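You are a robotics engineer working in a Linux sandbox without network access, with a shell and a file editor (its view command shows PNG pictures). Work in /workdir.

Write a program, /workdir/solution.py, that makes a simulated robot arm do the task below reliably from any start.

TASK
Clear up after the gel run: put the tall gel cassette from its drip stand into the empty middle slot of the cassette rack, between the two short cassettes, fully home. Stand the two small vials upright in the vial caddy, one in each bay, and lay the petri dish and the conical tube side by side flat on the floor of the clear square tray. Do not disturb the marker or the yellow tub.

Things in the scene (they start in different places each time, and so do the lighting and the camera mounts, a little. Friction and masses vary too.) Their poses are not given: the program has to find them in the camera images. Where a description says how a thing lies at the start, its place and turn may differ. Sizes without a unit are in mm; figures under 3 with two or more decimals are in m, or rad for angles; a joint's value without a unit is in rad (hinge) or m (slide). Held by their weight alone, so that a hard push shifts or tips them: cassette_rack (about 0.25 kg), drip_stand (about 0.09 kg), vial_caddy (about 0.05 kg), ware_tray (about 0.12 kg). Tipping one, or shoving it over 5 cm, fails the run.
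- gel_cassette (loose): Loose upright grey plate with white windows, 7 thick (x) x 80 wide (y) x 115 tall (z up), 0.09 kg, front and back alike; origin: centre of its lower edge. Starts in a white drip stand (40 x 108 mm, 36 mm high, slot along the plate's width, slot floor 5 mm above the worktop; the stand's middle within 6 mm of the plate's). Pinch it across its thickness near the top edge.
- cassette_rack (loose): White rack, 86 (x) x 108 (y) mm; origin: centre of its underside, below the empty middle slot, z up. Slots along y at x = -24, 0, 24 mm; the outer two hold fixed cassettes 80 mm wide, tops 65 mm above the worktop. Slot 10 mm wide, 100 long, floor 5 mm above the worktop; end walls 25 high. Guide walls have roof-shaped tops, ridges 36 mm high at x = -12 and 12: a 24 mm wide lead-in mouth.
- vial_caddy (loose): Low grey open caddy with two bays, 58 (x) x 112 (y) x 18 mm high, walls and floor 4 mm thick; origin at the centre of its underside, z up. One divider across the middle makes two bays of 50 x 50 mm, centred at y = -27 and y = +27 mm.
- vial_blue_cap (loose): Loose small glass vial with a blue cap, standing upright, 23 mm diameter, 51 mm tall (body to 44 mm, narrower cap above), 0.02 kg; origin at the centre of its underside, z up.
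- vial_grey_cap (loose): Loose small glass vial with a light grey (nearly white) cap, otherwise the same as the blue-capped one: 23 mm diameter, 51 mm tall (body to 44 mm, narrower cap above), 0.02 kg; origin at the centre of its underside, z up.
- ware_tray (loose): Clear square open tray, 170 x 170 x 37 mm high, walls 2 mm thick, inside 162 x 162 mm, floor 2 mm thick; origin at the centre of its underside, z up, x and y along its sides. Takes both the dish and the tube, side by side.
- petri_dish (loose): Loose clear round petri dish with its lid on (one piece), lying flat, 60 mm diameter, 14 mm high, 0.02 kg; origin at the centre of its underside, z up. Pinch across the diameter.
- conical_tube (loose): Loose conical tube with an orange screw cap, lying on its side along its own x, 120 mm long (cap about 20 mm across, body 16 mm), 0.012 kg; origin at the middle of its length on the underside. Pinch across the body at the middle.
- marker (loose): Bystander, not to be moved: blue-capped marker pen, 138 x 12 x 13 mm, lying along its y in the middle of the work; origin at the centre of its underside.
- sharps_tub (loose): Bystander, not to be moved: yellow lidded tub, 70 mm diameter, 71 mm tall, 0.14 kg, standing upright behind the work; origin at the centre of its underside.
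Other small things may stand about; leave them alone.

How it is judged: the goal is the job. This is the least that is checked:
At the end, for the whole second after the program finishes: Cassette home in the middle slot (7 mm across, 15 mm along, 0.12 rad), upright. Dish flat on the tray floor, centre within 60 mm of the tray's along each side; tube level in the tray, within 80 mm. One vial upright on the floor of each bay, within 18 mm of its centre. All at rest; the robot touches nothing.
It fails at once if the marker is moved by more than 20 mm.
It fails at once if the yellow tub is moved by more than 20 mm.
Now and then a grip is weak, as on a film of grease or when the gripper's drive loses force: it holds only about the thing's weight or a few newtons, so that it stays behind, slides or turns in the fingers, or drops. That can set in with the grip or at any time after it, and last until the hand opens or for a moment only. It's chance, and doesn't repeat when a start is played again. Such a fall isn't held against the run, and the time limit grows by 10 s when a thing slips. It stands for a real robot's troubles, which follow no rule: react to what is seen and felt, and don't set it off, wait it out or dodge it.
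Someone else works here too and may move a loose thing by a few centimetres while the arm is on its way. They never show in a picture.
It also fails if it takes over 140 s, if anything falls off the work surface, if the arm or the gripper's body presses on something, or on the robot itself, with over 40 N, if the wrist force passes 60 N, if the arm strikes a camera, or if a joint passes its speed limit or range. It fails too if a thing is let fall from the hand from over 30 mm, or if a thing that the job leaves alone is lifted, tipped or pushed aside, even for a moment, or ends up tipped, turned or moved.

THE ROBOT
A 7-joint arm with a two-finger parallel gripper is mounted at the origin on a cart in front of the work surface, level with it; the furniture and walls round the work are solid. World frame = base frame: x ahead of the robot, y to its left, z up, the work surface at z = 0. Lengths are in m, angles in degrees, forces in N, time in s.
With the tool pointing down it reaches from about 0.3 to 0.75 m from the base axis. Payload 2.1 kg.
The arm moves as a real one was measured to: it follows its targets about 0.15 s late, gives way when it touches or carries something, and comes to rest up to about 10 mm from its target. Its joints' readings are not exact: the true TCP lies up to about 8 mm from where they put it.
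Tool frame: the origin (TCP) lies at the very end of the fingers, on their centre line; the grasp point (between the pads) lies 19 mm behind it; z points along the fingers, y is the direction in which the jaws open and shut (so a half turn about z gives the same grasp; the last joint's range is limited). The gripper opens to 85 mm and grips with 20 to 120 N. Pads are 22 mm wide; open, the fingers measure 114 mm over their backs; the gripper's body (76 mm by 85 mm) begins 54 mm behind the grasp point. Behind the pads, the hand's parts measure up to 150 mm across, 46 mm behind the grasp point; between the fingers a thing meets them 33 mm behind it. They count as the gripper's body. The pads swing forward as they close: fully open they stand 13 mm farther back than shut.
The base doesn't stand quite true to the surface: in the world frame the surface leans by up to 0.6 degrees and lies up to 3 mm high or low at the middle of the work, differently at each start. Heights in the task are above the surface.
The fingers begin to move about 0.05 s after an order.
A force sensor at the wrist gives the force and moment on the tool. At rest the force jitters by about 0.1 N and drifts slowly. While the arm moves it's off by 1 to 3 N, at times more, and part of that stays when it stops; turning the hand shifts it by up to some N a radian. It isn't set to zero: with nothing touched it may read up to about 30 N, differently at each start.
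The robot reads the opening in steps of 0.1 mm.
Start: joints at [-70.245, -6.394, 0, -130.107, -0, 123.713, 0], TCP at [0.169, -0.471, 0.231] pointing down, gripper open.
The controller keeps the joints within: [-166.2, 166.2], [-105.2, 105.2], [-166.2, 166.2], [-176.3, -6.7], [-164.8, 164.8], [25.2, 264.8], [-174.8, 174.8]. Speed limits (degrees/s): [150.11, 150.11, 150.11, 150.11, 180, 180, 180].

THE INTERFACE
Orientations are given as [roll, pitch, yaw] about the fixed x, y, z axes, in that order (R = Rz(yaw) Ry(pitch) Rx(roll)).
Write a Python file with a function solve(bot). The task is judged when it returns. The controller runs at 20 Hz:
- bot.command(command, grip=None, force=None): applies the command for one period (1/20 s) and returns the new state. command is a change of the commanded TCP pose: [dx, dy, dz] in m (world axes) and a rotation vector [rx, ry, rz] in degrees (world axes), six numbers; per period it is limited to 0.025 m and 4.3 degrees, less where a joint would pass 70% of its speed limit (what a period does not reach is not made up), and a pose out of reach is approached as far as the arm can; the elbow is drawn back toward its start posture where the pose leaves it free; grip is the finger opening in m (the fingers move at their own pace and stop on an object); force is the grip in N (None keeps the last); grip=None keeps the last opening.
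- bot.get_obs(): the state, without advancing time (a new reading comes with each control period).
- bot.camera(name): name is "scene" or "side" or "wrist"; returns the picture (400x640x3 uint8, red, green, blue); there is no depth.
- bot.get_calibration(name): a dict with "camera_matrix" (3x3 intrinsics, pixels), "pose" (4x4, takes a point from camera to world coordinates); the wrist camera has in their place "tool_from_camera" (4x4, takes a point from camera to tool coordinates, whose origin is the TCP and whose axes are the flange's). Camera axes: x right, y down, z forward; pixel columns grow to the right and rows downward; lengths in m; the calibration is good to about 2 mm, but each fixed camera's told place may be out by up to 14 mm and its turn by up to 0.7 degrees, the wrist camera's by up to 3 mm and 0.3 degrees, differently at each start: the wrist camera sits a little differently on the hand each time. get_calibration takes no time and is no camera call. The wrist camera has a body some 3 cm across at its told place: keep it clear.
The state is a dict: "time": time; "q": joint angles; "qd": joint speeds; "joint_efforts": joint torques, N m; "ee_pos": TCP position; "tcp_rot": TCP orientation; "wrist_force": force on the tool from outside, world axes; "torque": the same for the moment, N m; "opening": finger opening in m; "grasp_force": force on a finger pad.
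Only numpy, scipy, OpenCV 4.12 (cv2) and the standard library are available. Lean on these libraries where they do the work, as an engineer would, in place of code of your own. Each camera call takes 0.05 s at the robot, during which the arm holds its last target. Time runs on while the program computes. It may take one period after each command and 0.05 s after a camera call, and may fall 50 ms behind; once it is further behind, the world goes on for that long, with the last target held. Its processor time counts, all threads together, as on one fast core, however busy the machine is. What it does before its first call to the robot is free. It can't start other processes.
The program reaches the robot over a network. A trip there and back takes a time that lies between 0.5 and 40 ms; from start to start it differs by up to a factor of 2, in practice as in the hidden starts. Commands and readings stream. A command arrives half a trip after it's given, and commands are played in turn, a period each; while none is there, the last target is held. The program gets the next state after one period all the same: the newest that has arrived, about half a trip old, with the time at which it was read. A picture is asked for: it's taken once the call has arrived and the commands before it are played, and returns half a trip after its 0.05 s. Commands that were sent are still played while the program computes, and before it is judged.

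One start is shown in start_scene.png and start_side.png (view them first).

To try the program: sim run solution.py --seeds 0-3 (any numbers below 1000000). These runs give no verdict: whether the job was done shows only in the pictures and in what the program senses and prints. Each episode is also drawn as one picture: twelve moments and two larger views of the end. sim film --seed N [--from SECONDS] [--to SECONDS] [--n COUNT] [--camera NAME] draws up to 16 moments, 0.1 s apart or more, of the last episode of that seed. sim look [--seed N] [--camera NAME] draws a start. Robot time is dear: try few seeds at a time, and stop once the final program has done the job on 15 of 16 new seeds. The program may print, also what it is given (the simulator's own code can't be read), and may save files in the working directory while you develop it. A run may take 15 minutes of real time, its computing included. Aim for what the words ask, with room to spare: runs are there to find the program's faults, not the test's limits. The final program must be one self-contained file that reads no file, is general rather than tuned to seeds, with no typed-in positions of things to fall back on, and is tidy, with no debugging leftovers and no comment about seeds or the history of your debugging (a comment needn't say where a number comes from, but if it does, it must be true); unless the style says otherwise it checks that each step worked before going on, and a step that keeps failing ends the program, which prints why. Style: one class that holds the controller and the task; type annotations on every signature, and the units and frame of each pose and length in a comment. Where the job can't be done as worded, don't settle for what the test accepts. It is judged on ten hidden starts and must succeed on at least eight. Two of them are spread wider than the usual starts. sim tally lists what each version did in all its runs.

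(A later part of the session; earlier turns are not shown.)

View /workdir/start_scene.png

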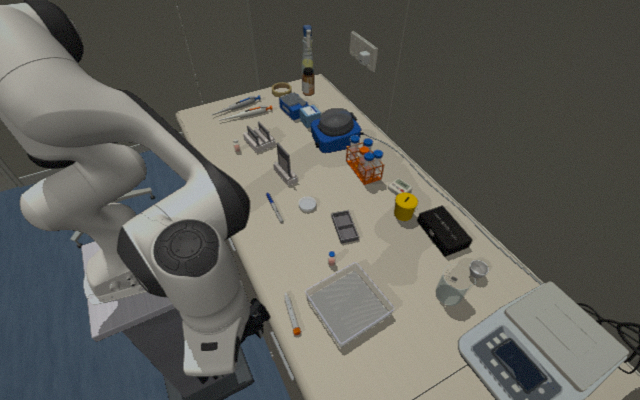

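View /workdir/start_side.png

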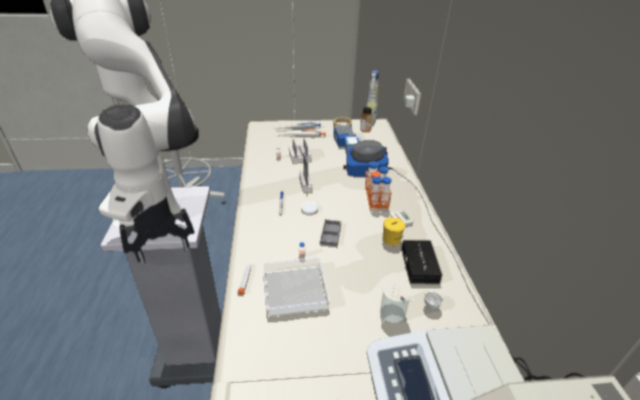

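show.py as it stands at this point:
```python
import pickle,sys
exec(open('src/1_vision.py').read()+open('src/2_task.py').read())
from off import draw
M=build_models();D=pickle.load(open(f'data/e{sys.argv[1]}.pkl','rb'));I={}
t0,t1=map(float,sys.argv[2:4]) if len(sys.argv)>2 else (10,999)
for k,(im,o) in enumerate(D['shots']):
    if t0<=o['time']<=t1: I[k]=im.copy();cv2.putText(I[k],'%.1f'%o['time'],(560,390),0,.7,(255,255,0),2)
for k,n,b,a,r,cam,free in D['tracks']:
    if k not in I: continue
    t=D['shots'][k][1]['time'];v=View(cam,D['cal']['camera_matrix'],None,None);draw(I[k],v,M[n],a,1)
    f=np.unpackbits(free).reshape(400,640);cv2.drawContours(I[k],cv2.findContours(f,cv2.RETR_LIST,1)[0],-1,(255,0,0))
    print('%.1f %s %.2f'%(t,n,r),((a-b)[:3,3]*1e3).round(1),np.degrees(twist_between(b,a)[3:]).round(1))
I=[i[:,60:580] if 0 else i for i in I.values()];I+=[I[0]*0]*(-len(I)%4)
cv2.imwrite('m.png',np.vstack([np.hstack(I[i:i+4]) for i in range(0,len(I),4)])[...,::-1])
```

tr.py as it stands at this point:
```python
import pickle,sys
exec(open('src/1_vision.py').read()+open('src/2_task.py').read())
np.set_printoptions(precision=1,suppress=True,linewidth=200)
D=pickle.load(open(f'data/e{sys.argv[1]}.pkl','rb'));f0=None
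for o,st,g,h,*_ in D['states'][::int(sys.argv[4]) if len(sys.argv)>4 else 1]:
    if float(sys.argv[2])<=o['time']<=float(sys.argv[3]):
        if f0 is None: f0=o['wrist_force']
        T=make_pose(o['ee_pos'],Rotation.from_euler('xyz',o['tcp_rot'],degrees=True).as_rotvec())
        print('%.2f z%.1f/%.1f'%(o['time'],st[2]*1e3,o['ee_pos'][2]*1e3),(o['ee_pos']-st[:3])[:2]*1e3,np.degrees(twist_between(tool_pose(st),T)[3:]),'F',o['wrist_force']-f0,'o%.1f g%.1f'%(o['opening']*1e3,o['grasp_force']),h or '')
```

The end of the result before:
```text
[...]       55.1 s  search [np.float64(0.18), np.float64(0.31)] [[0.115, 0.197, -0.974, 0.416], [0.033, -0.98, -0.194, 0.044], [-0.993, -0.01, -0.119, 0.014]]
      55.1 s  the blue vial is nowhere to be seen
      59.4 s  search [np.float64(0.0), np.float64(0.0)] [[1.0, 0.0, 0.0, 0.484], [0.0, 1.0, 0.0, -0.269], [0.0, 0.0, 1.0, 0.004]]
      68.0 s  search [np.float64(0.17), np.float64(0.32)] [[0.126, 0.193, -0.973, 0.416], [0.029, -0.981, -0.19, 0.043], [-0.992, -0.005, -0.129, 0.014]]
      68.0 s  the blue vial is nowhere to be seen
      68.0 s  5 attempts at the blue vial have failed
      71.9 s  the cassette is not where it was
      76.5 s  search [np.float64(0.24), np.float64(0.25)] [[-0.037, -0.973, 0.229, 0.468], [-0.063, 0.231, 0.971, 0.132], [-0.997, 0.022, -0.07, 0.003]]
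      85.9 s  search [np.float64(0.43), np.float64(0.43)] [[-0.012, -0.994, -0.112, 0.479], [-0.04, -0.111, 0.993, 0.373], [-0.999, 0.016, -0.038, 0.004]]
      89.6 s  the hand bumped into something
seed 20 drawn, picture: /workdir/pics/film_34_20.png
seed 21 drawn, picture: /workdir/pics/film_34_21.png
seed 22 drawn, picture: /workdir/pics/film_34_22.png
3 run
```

```bash
cd /workdir; python3 show.py 20 23 55; cp m.png m2.png; python3 show.py 21 22 66;  python3 tr.py 20 26.5 28.5 2
```

View /workdir/m2.png

View /workdir/m.png

View /workdir/pics/film_34_22.png

```text
24.7 blue vial 0.81 [-0.8  3.2  2.5] [-0.  -0.   0.3]
24.7 tray 0.70 [-1.9  6.2  2.1] [0.  0.  0.2]
26.5 blue vial 0.87 [-3.1  1.2  1.6] [ 0.  -0.   0.6]
35.3 blue vial 0.82 [-0.1  3.3  1.1] [ 0.  -0.   0.4]
35.3 tray 0.77 [1.2 1.  4.8] [ 0.   0.  -0.2]
37.1 blue vial 0.89 [-3.4  2.7  0.7] [ 0.  -0.   0.6]
43.7 caddy 0.71 [4.1 7.2 2.7] [0.  0.  0.3]
45.1 caddy 0.03 [0. 0. 0.] [0. 0. 0.]
46.4 caddy 0.08 [0. 0. 0.] [0. 0. 0.]
47.4 caddy 0.10 [0. 0. 0.] [0. 0. 0.]
53.8 caddy 0.00 [0. 0. 0.] [0. 0. 0.]
24.1 blue vial 0.67 [ 2.   1.6 -0.1] [ 0.  -0.   0.3]
24.1 rack 0.53 [ 0.6 -6.2  0.9] [0.  0.  0.5]
26.0 blue vial 0.80 [-4.   1.8  0.8] [0.  0.  0.2]
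32.6 caddy 0.89 [-0.4  8.2  5.9] [0.  0.  1.5]
33.4 caddy 0.86 [-0.1 -0.6 -0.4] [ 0.   0.  -0.2]
37.1 caddy 0.81 [-1.3  0.4 -1.3] [0. 0. 0.]
37.1 blue vial 0.38 [0. 0. 0.] [0. 0. 0.]
42.9 cassette 0.67 [-1.   4.6  0.1] [ 0.   0.  -1.3]
43.8 cassette 0.66 [ 1.3  3.9 -0.7] [0.  0.  1.1]
49.8 cassette 0.51 [0. 0. 0.] [0. 0. 0.]
54.9 cassette 0.78 [-0.6  1.3  1.3] [-0.   0.   0.2]
54.9 tube 0.35 [0. 0. 0.] [0. 0. 0.]
54.9 grey vial 0.76 [-8.4 29.6  0.5] [0. 0. 0.]
54.9 rack 0.72 [-0.2 11.5  1.4] [0.  0.  2.2]
56.8 cassette 0.38 [-2.1  2.1 -1.1] [ 0.  -0.   0.5]
26.59 z52.8/54.3 [ 0.6 -0.7] [-0.1 -0.2  0.1] F [0. 0. 0.] o50.0 g0.0 
26.69 z43.8/54.2 [ 1.2 -0.5] [ 0.  -0.1 -0.1] F [0.1 0.  0.1] o50.0 g0.0 
26.79 z33.9/49.7 [ 1.4 -1. ] [-0.2 -0.1 -0.1] F [ 0.7 -0.2  1.2] o50.0 g0.0 
26.89 z30.9/41.3 [ 1.4 -0.6] [-0.1 -0.3  0.2] F [-5.1 -0.9 21.2] o50.0 g11.5 
26.99 z30.9/42.1 [ 3.7 -0.7] [ 0.2 -1.   0.3] F [-2.5 -0.3 10.1] o50.0 g5.2 
27.09 z30.9/42.2 [ 3.5 -0.6] [ 0.4 -1.   0.2] F [ 0.3 -0.7  8.9] o50.0 g4.6 
27.19 z30.9/42.1 [ 3.5 -0.4] [ 0.5 -1.   0.2] F [ 0.2 -1.3 10.2] o50.0 g5.2 
27.29 z30.9/42.1 [ 3.8 -0.2] [ 0.5 -1.   0.1] F [-1.7 -2.3 10.7] o50.0 g5.5 
27.39 z30.9/42.1 [ 3.8 -0.1] [ 0.6 -1.   0.1] F [-1.4 -1.  10.8] o50.0 g5.5 
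27.49 z30.9/42.0 [3.8 0. ] [ 0.7 -1.   0. ] F [-1.5 -2.  12.1] o50.0 g6.1 
27.59 z30.9/41.9 [3.8 0. ] [ 0.8 -1.  -0. ] F [-1.8 -2.3 14.1] o50.0 g7.2 
27.69 z30.9/41.8 [3.8 0.1] [ 0.8 -0.9 -0. ] F [-2.  -2.9 16.6] o50.0 g8.5 
27.79 z30.9/41.6 [3.8 0.1] [ 0.7 -0.9 -0.1] F [-1.8 -3.  18.5] o50.0 g9.4 
27.89 z30.9/41.5 [3.7 0.1] [ 0.7 -0.9 -0.1] F [-1.5 -3.  20. ] o50.0 g10.2 
27.99 z30.9/41.4 [3.7 0.1] [ 0.8 -0.8 -0.1] F [-1.6 -3.3 22.1] o50.0 g11.2 
28.09 z30.9/41.3 [3.7 0.1] [ 0.8 -0.8 -0.2] F [-1.7 -3.6 23.3] o50.0 g11.8 
28.19 z29.6/41.3 [3.7 0.1] [ 0.8 -0.8 -0.2] F [-1.9 -3.8 23.5] o50.0 g11.8 
28.29 z27.1/41.2 [3.8 0. ] [ 0.7 -0.8 -0.1] F [-2.2 -4.  25.4] o50.0 g12.8 
28.39 z42.1/41.0 [-0. -0.] [ 0.8 -0.8 -0.2] F [-2.6 -4.1 28. ] o50.0 g14.1 
28.49 z49.6/41.6 [ 0.1 -0.1] [ 0.9 -0.9 -0.2] F [-1.9 -1.9 15.9] o50.0 g8.4
```

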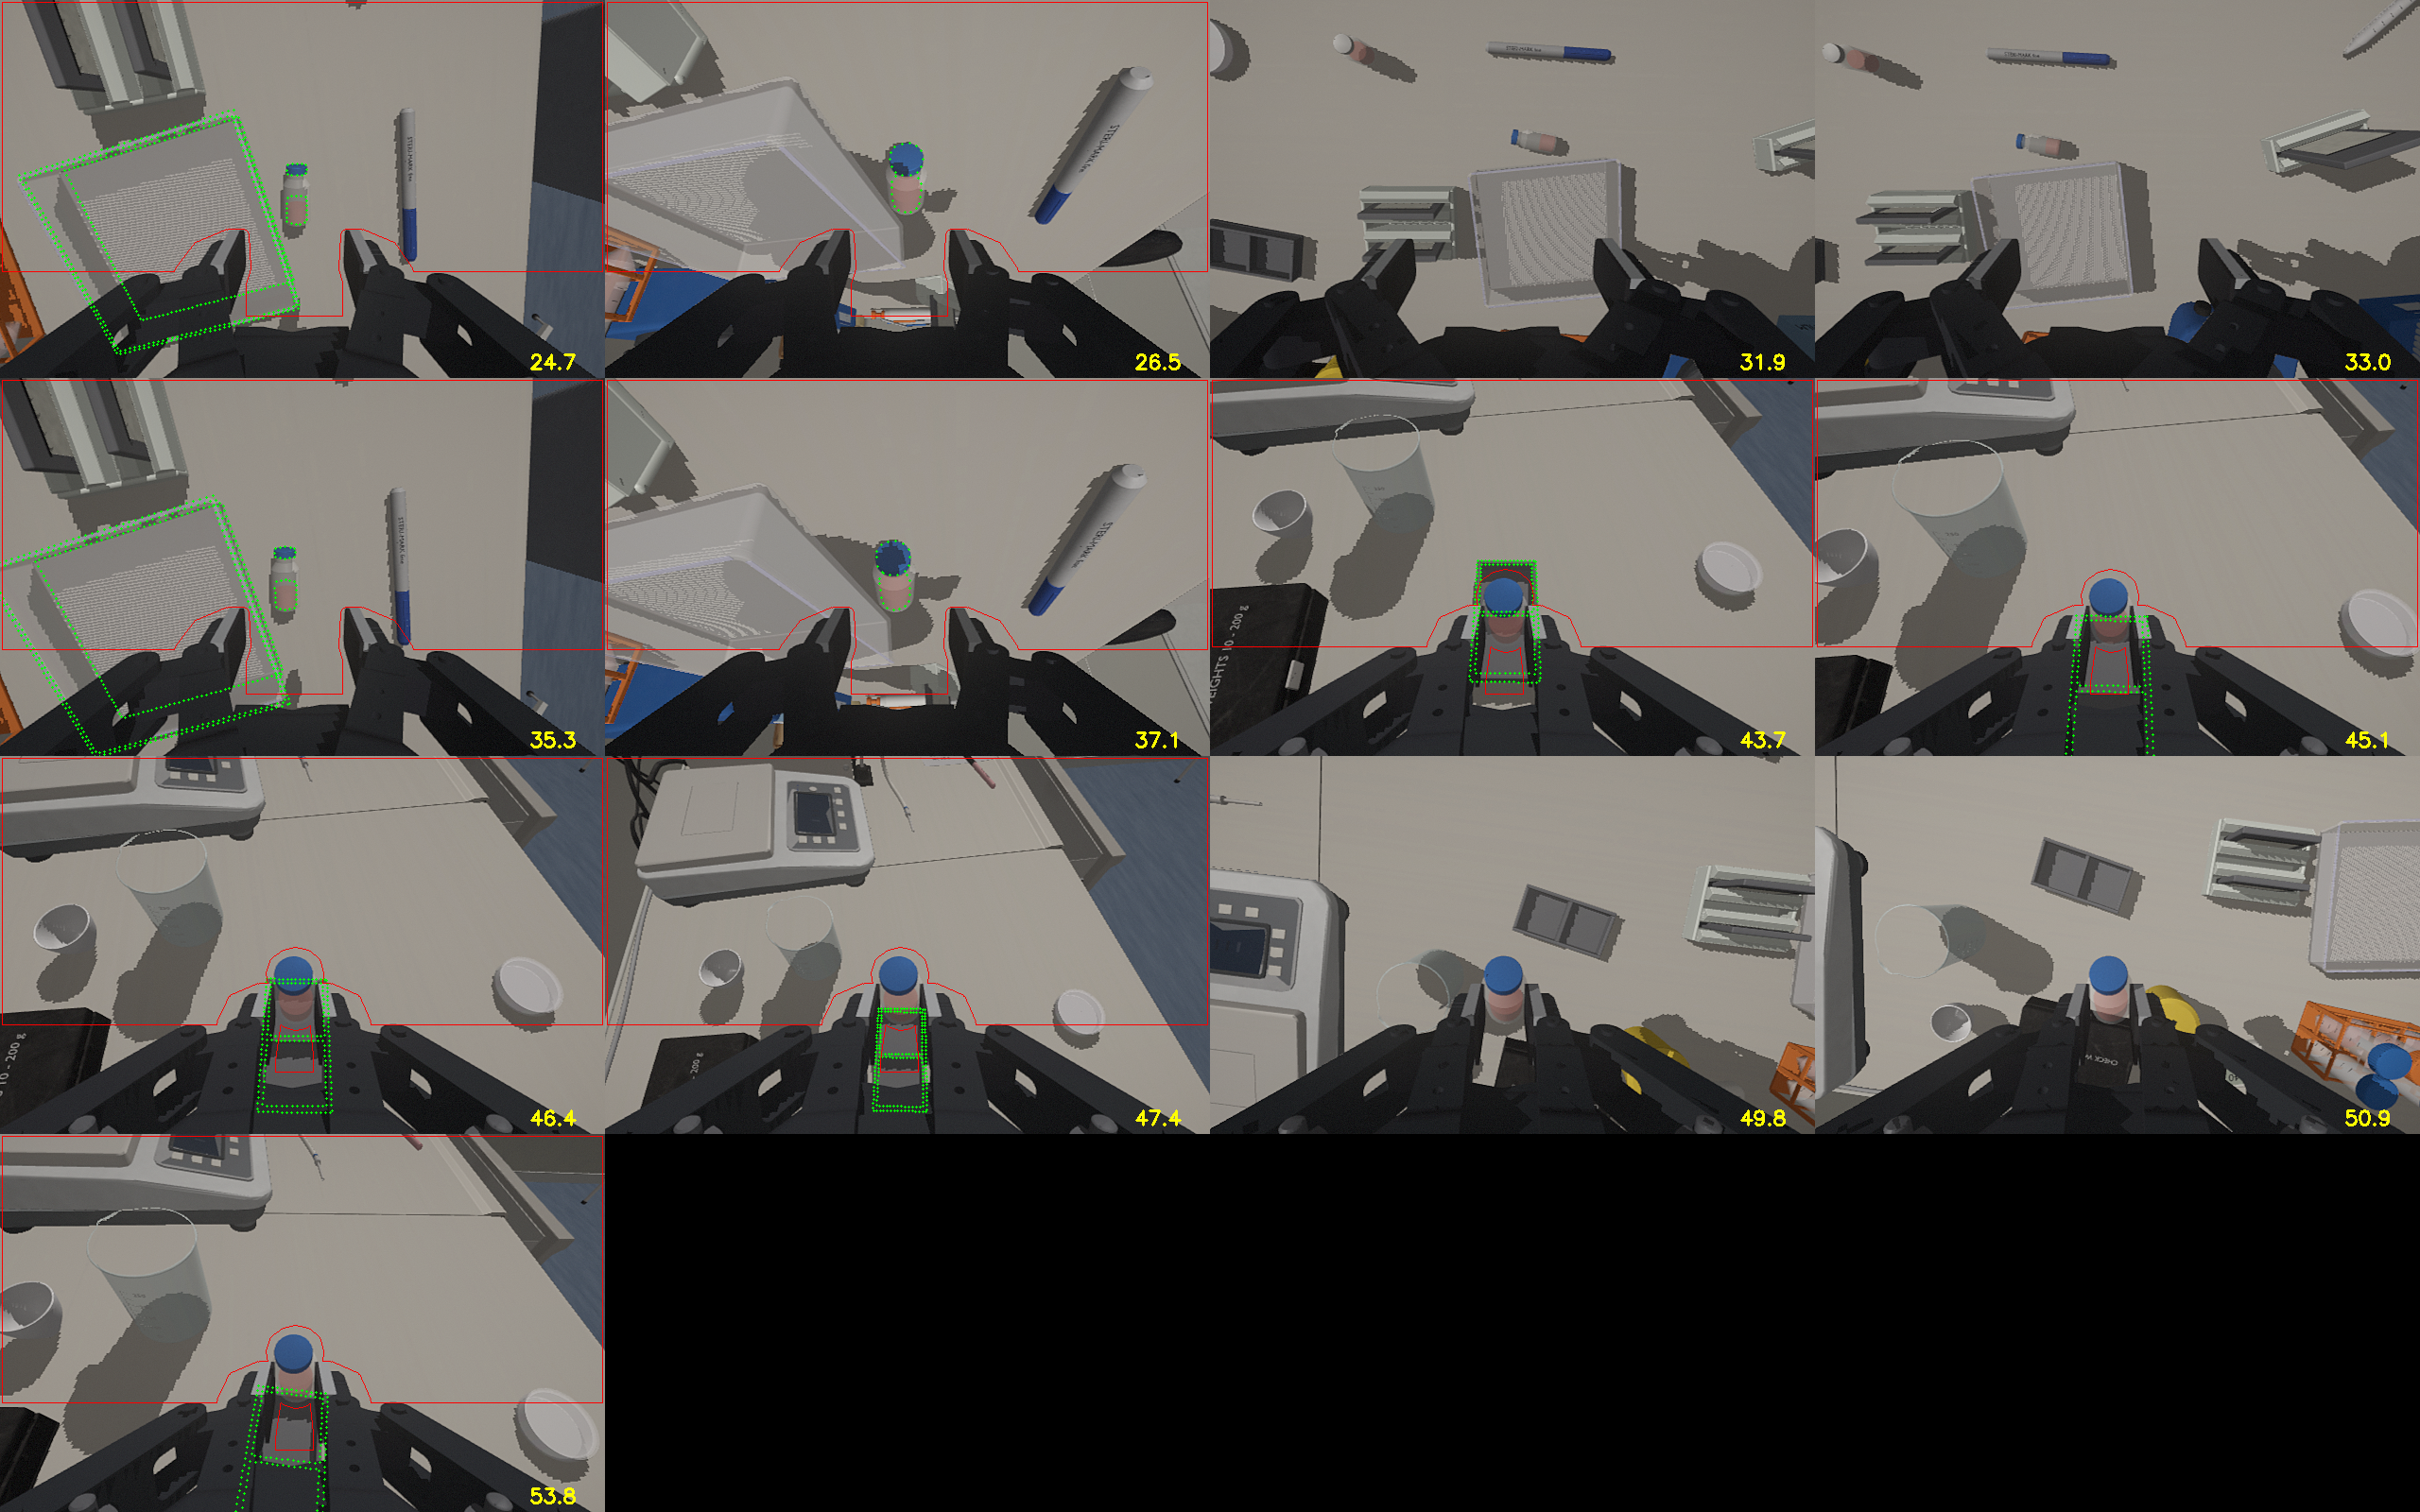

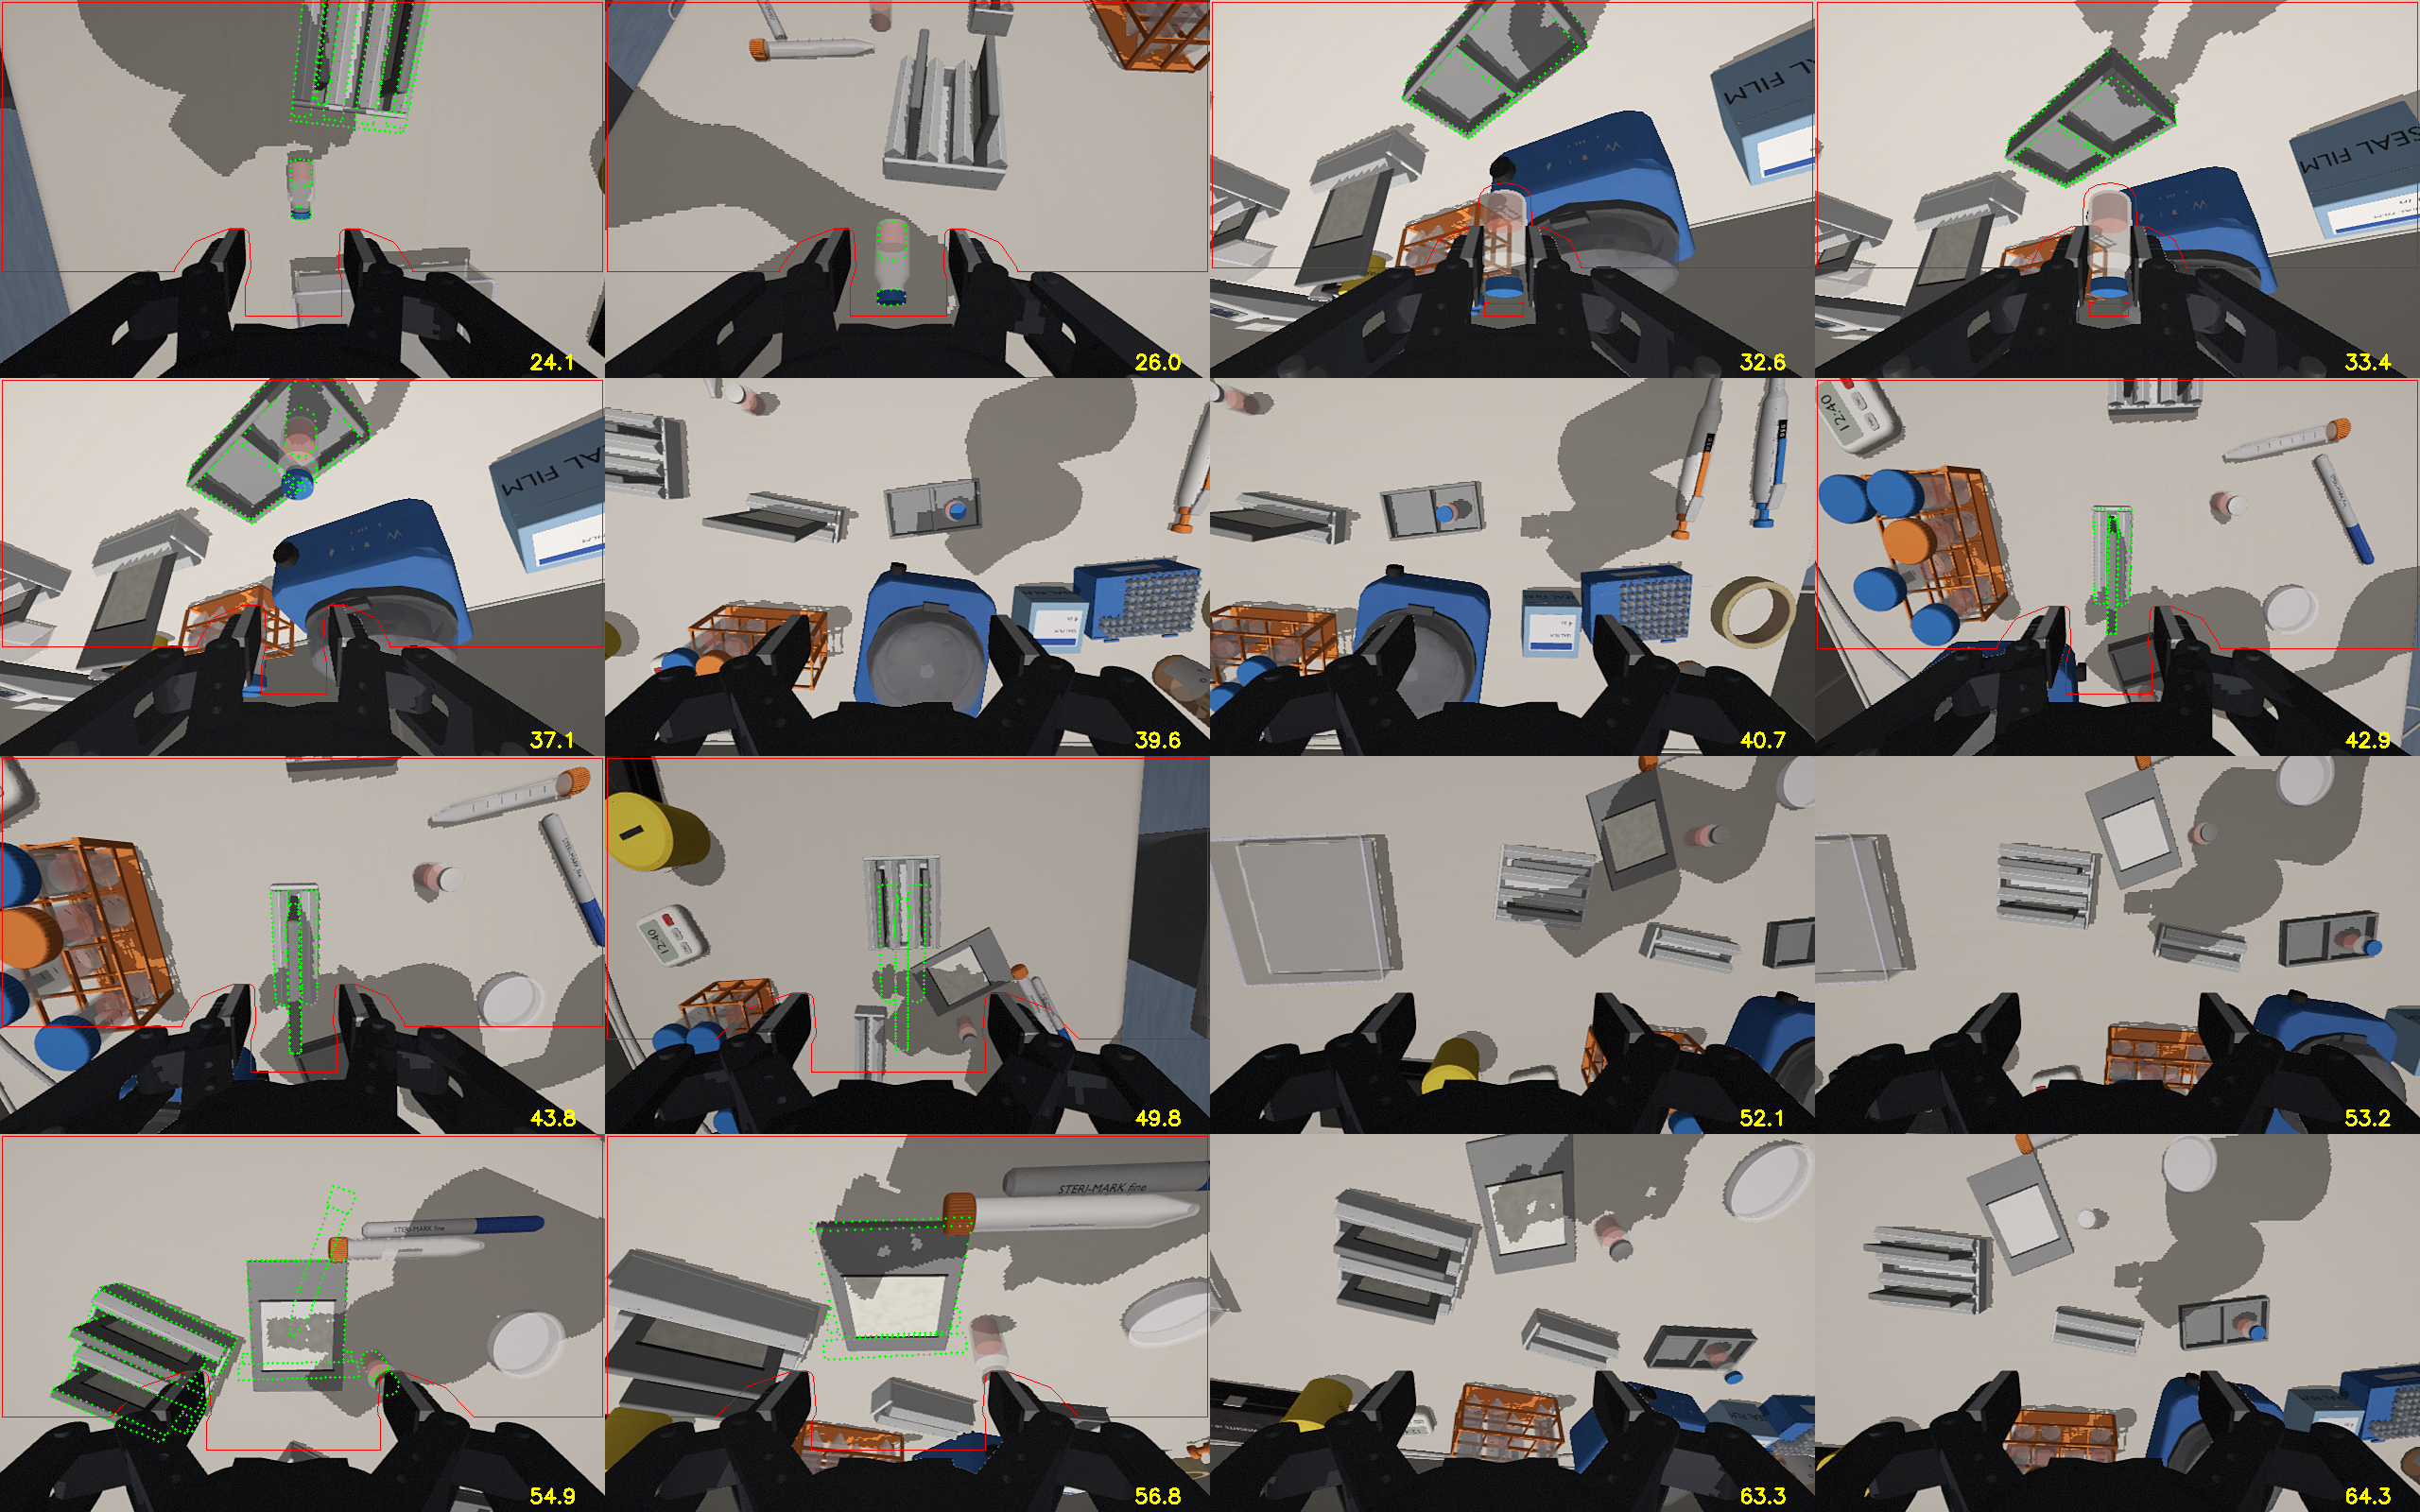

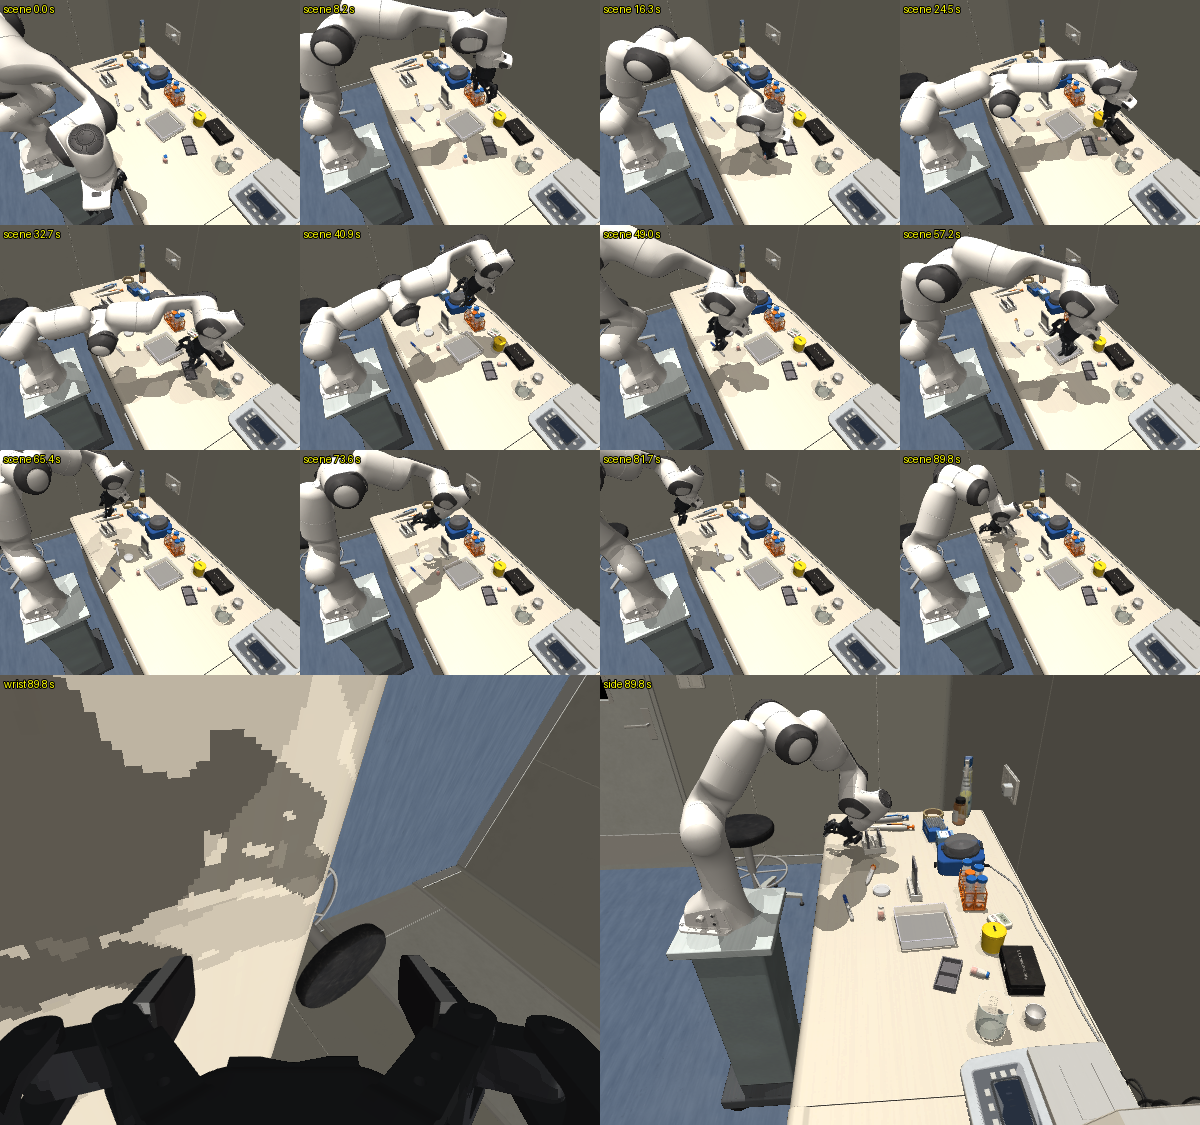

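```bash
cd /workdir; sim film --seed 21 --from 59 --to 60.4 --n 6 --camera wrist; python3 tr.py 21 59 60.2; python3 tr.py 21 80.8 81.7 2
```

```text
picture: /workdir/pics/part_0_21.png
59.01 z8.9/12.0 [ 0.2 -0.4] [-0.1 -0.  -0.1] F [0. 0. 0.] o85.0 g0.0 
59.06 z7.7/10.7 [ 0.5 -0.2] [-0.1  0.  -0.1] F [ 0.5 -0.2  0.3] o85.0 g0.0 
59.11 z6.4/9.4 [ 0.5 -0. ] [-0.1  0.  -0. ] F [0.3 0.1 0.1] o85.0 g0.0 
59.16 z5.2/8.0 [0.5 0.2] [-0.   0.1  0. ] F [ 0.5 -0.6  0.3] o85.0 g0.0 
59.21 z3.9/6.7 [0.2 0.4] [-0.   0.1  0.1] F [ 0.4 -0.2  0.2] o85.0 g0.0 
59.26 z2.7/5.4 [-0.1  0.3] [-0.   0.1  0.1] F [ 0.  -0.4  0.3] o85.0 g0.0 
59.31 z1.4/4.2 [-0.4  0.2] [-0.   0.1  0. ] F [0.2 0.1 0.3] o85.0 g0.0 
59.36 z0.2/3.1 [-0.7  0.1] [-0.1  0.  -0. ] F [0.1 0.1 0.4] o85.0 g0.0 
59.41 z-1.1/2.1 [-0.6  0. ] [-0.  -0.  -0.1] F [-4.2 -0.2  9.1] o85.0 g4.9 
59.46 z3.2/2.0 [-0.1  0. ] [ 0.  -0.1 -0.1] F [-7.5  0.2 11.3] o85.0 g5.2 
59.51 z4.9/2.0 [-0.3  0. ] [ 0.  -0.1 -0.1] F [-7.2  0.1 11.3] o85.0 g5.3 
59.56 z5.3/2.3 [-0.6 -0. ] [ 0.  -0.1 -0.1] F [-2.8  0.8  3. ] o85.0 g1.5 
59.61 z5.3/3.2 [-0.4 -0.3] [-0.  -0.1 -0.1] F [0.2 0.5 0.3] o85.0 g0.0 
59.66 z5.3/4.6 [ 0.3 -0.5] [-0.1 -0.2 -0.1] F [-0.3  0.   0.1] o85.0 g0.0 
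59.71 z5.3/5.7 [ 0.8 -0.7] [-0.1 -0.2 -0.2] F [ 0.3 -0.   0.4] o85.0 g0.0 
59.76 z5.3/6.1 [ 1.  -0.7] [-0.1 -0.3 -0.2] F [ 0.5 -0.   0.7] o85.0 g0.0 
59.81 z5.3/6.1 [ 1.  -0.7] [-0.1 -0.3 -0.2] F [ 0.5 -0.1  0.2] o85.0 g0.0 
59.86 z5.3/6.1 [ 1.  -0.7] [-0.1 -0.3 -0.2] F [0.  0.  0.1] o85.0 g0.0 
59.91 z5.3/6.1 [ 1.  -0.7] [-0.1 -0.3 -0.2] F [0.1 0.4 0.2] o81.5 g0.0 
59.96 z5.3/7.1 [ 1.8 -0.6] [-0.1 -0.4 -0.2] F [ 1.4 -0.2  1.1] o75.7 g83.8 
60.01 z5.3/7.6 [ 2.5 -0.8] [-0.1 -0.4 -0.2] F [ 0.8 -0.   0.1] o74.9 g81.6 
60.06 z5.3/7.5 [ 2.4 -0.8] [-0.1 -0.4 -0.2] F [-1.  -0.   5.2] o74.7 g80.3 
60.11 z5.3/7.5 [ 2.4 -0.8] [-0.1 -0.4 -0.2] F [-0.7  0.1  4.4] o74.7 g80.2 
60.16 z5.3/7.3 [ 2.2 -0.8] [-0.1 -0.4 -0.2] F [ 0.7  0.2 -0. ] o78.2 g7.5 
80.89 z-1.4/2.1 [-0.3  0. ] [-0.   0.1 -0.1] F [0. 0. 0.] o85.0 g4.7 
80.99 z5.4/2.0 [-0.   0.1] [ 0.1 -0.  -0.1] F [-3.4 -0.8  2. ] o85.0 g5.3 
81.09 z6.4/3.3 [-0.2 -0.2] [ 0.  -0.  -0.1] F [ 3.1 -0.1 -9.3] o85.0 g0.0 
81.19 z6.4/6.7 [ 0.9 -0.7] [-0.1 -0.2 -0.2] F [ 3.2 -0.5 -8.1] o85.0 g0.0 
81.29 z6.4/7.7 [ 1.4 -0.8] [-0.1 -0.2 -0.3] F [ 3.3 -0.3 -9.2] o85.0 g0.0 
81.39 z6.4/7.5 [ 1.1 -0.8] [-0.  -0.2 -0.3] F [ 3.3 -0.1 -8.7] o85.0 g0.0 
81.49 z6.4/8.2 [ 1.8 -0.7] [ 0.  -0.3 -0.3] F [ 2.2 -0.   1.3] o75.3 g80.1 
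81.59 z6.4/8.8 [ 2.4 -0.8] [ 0.  -0.4 -0.3] F [ 1.4 -0.2 -0.3] o73.5 g78.5 
81.69 z6.4/8.5 [ 2.1 -0.7] [ 0.  -0.4 -0.3] F [ 3.  -0.4 -9.2] o76.9 g8.8
```

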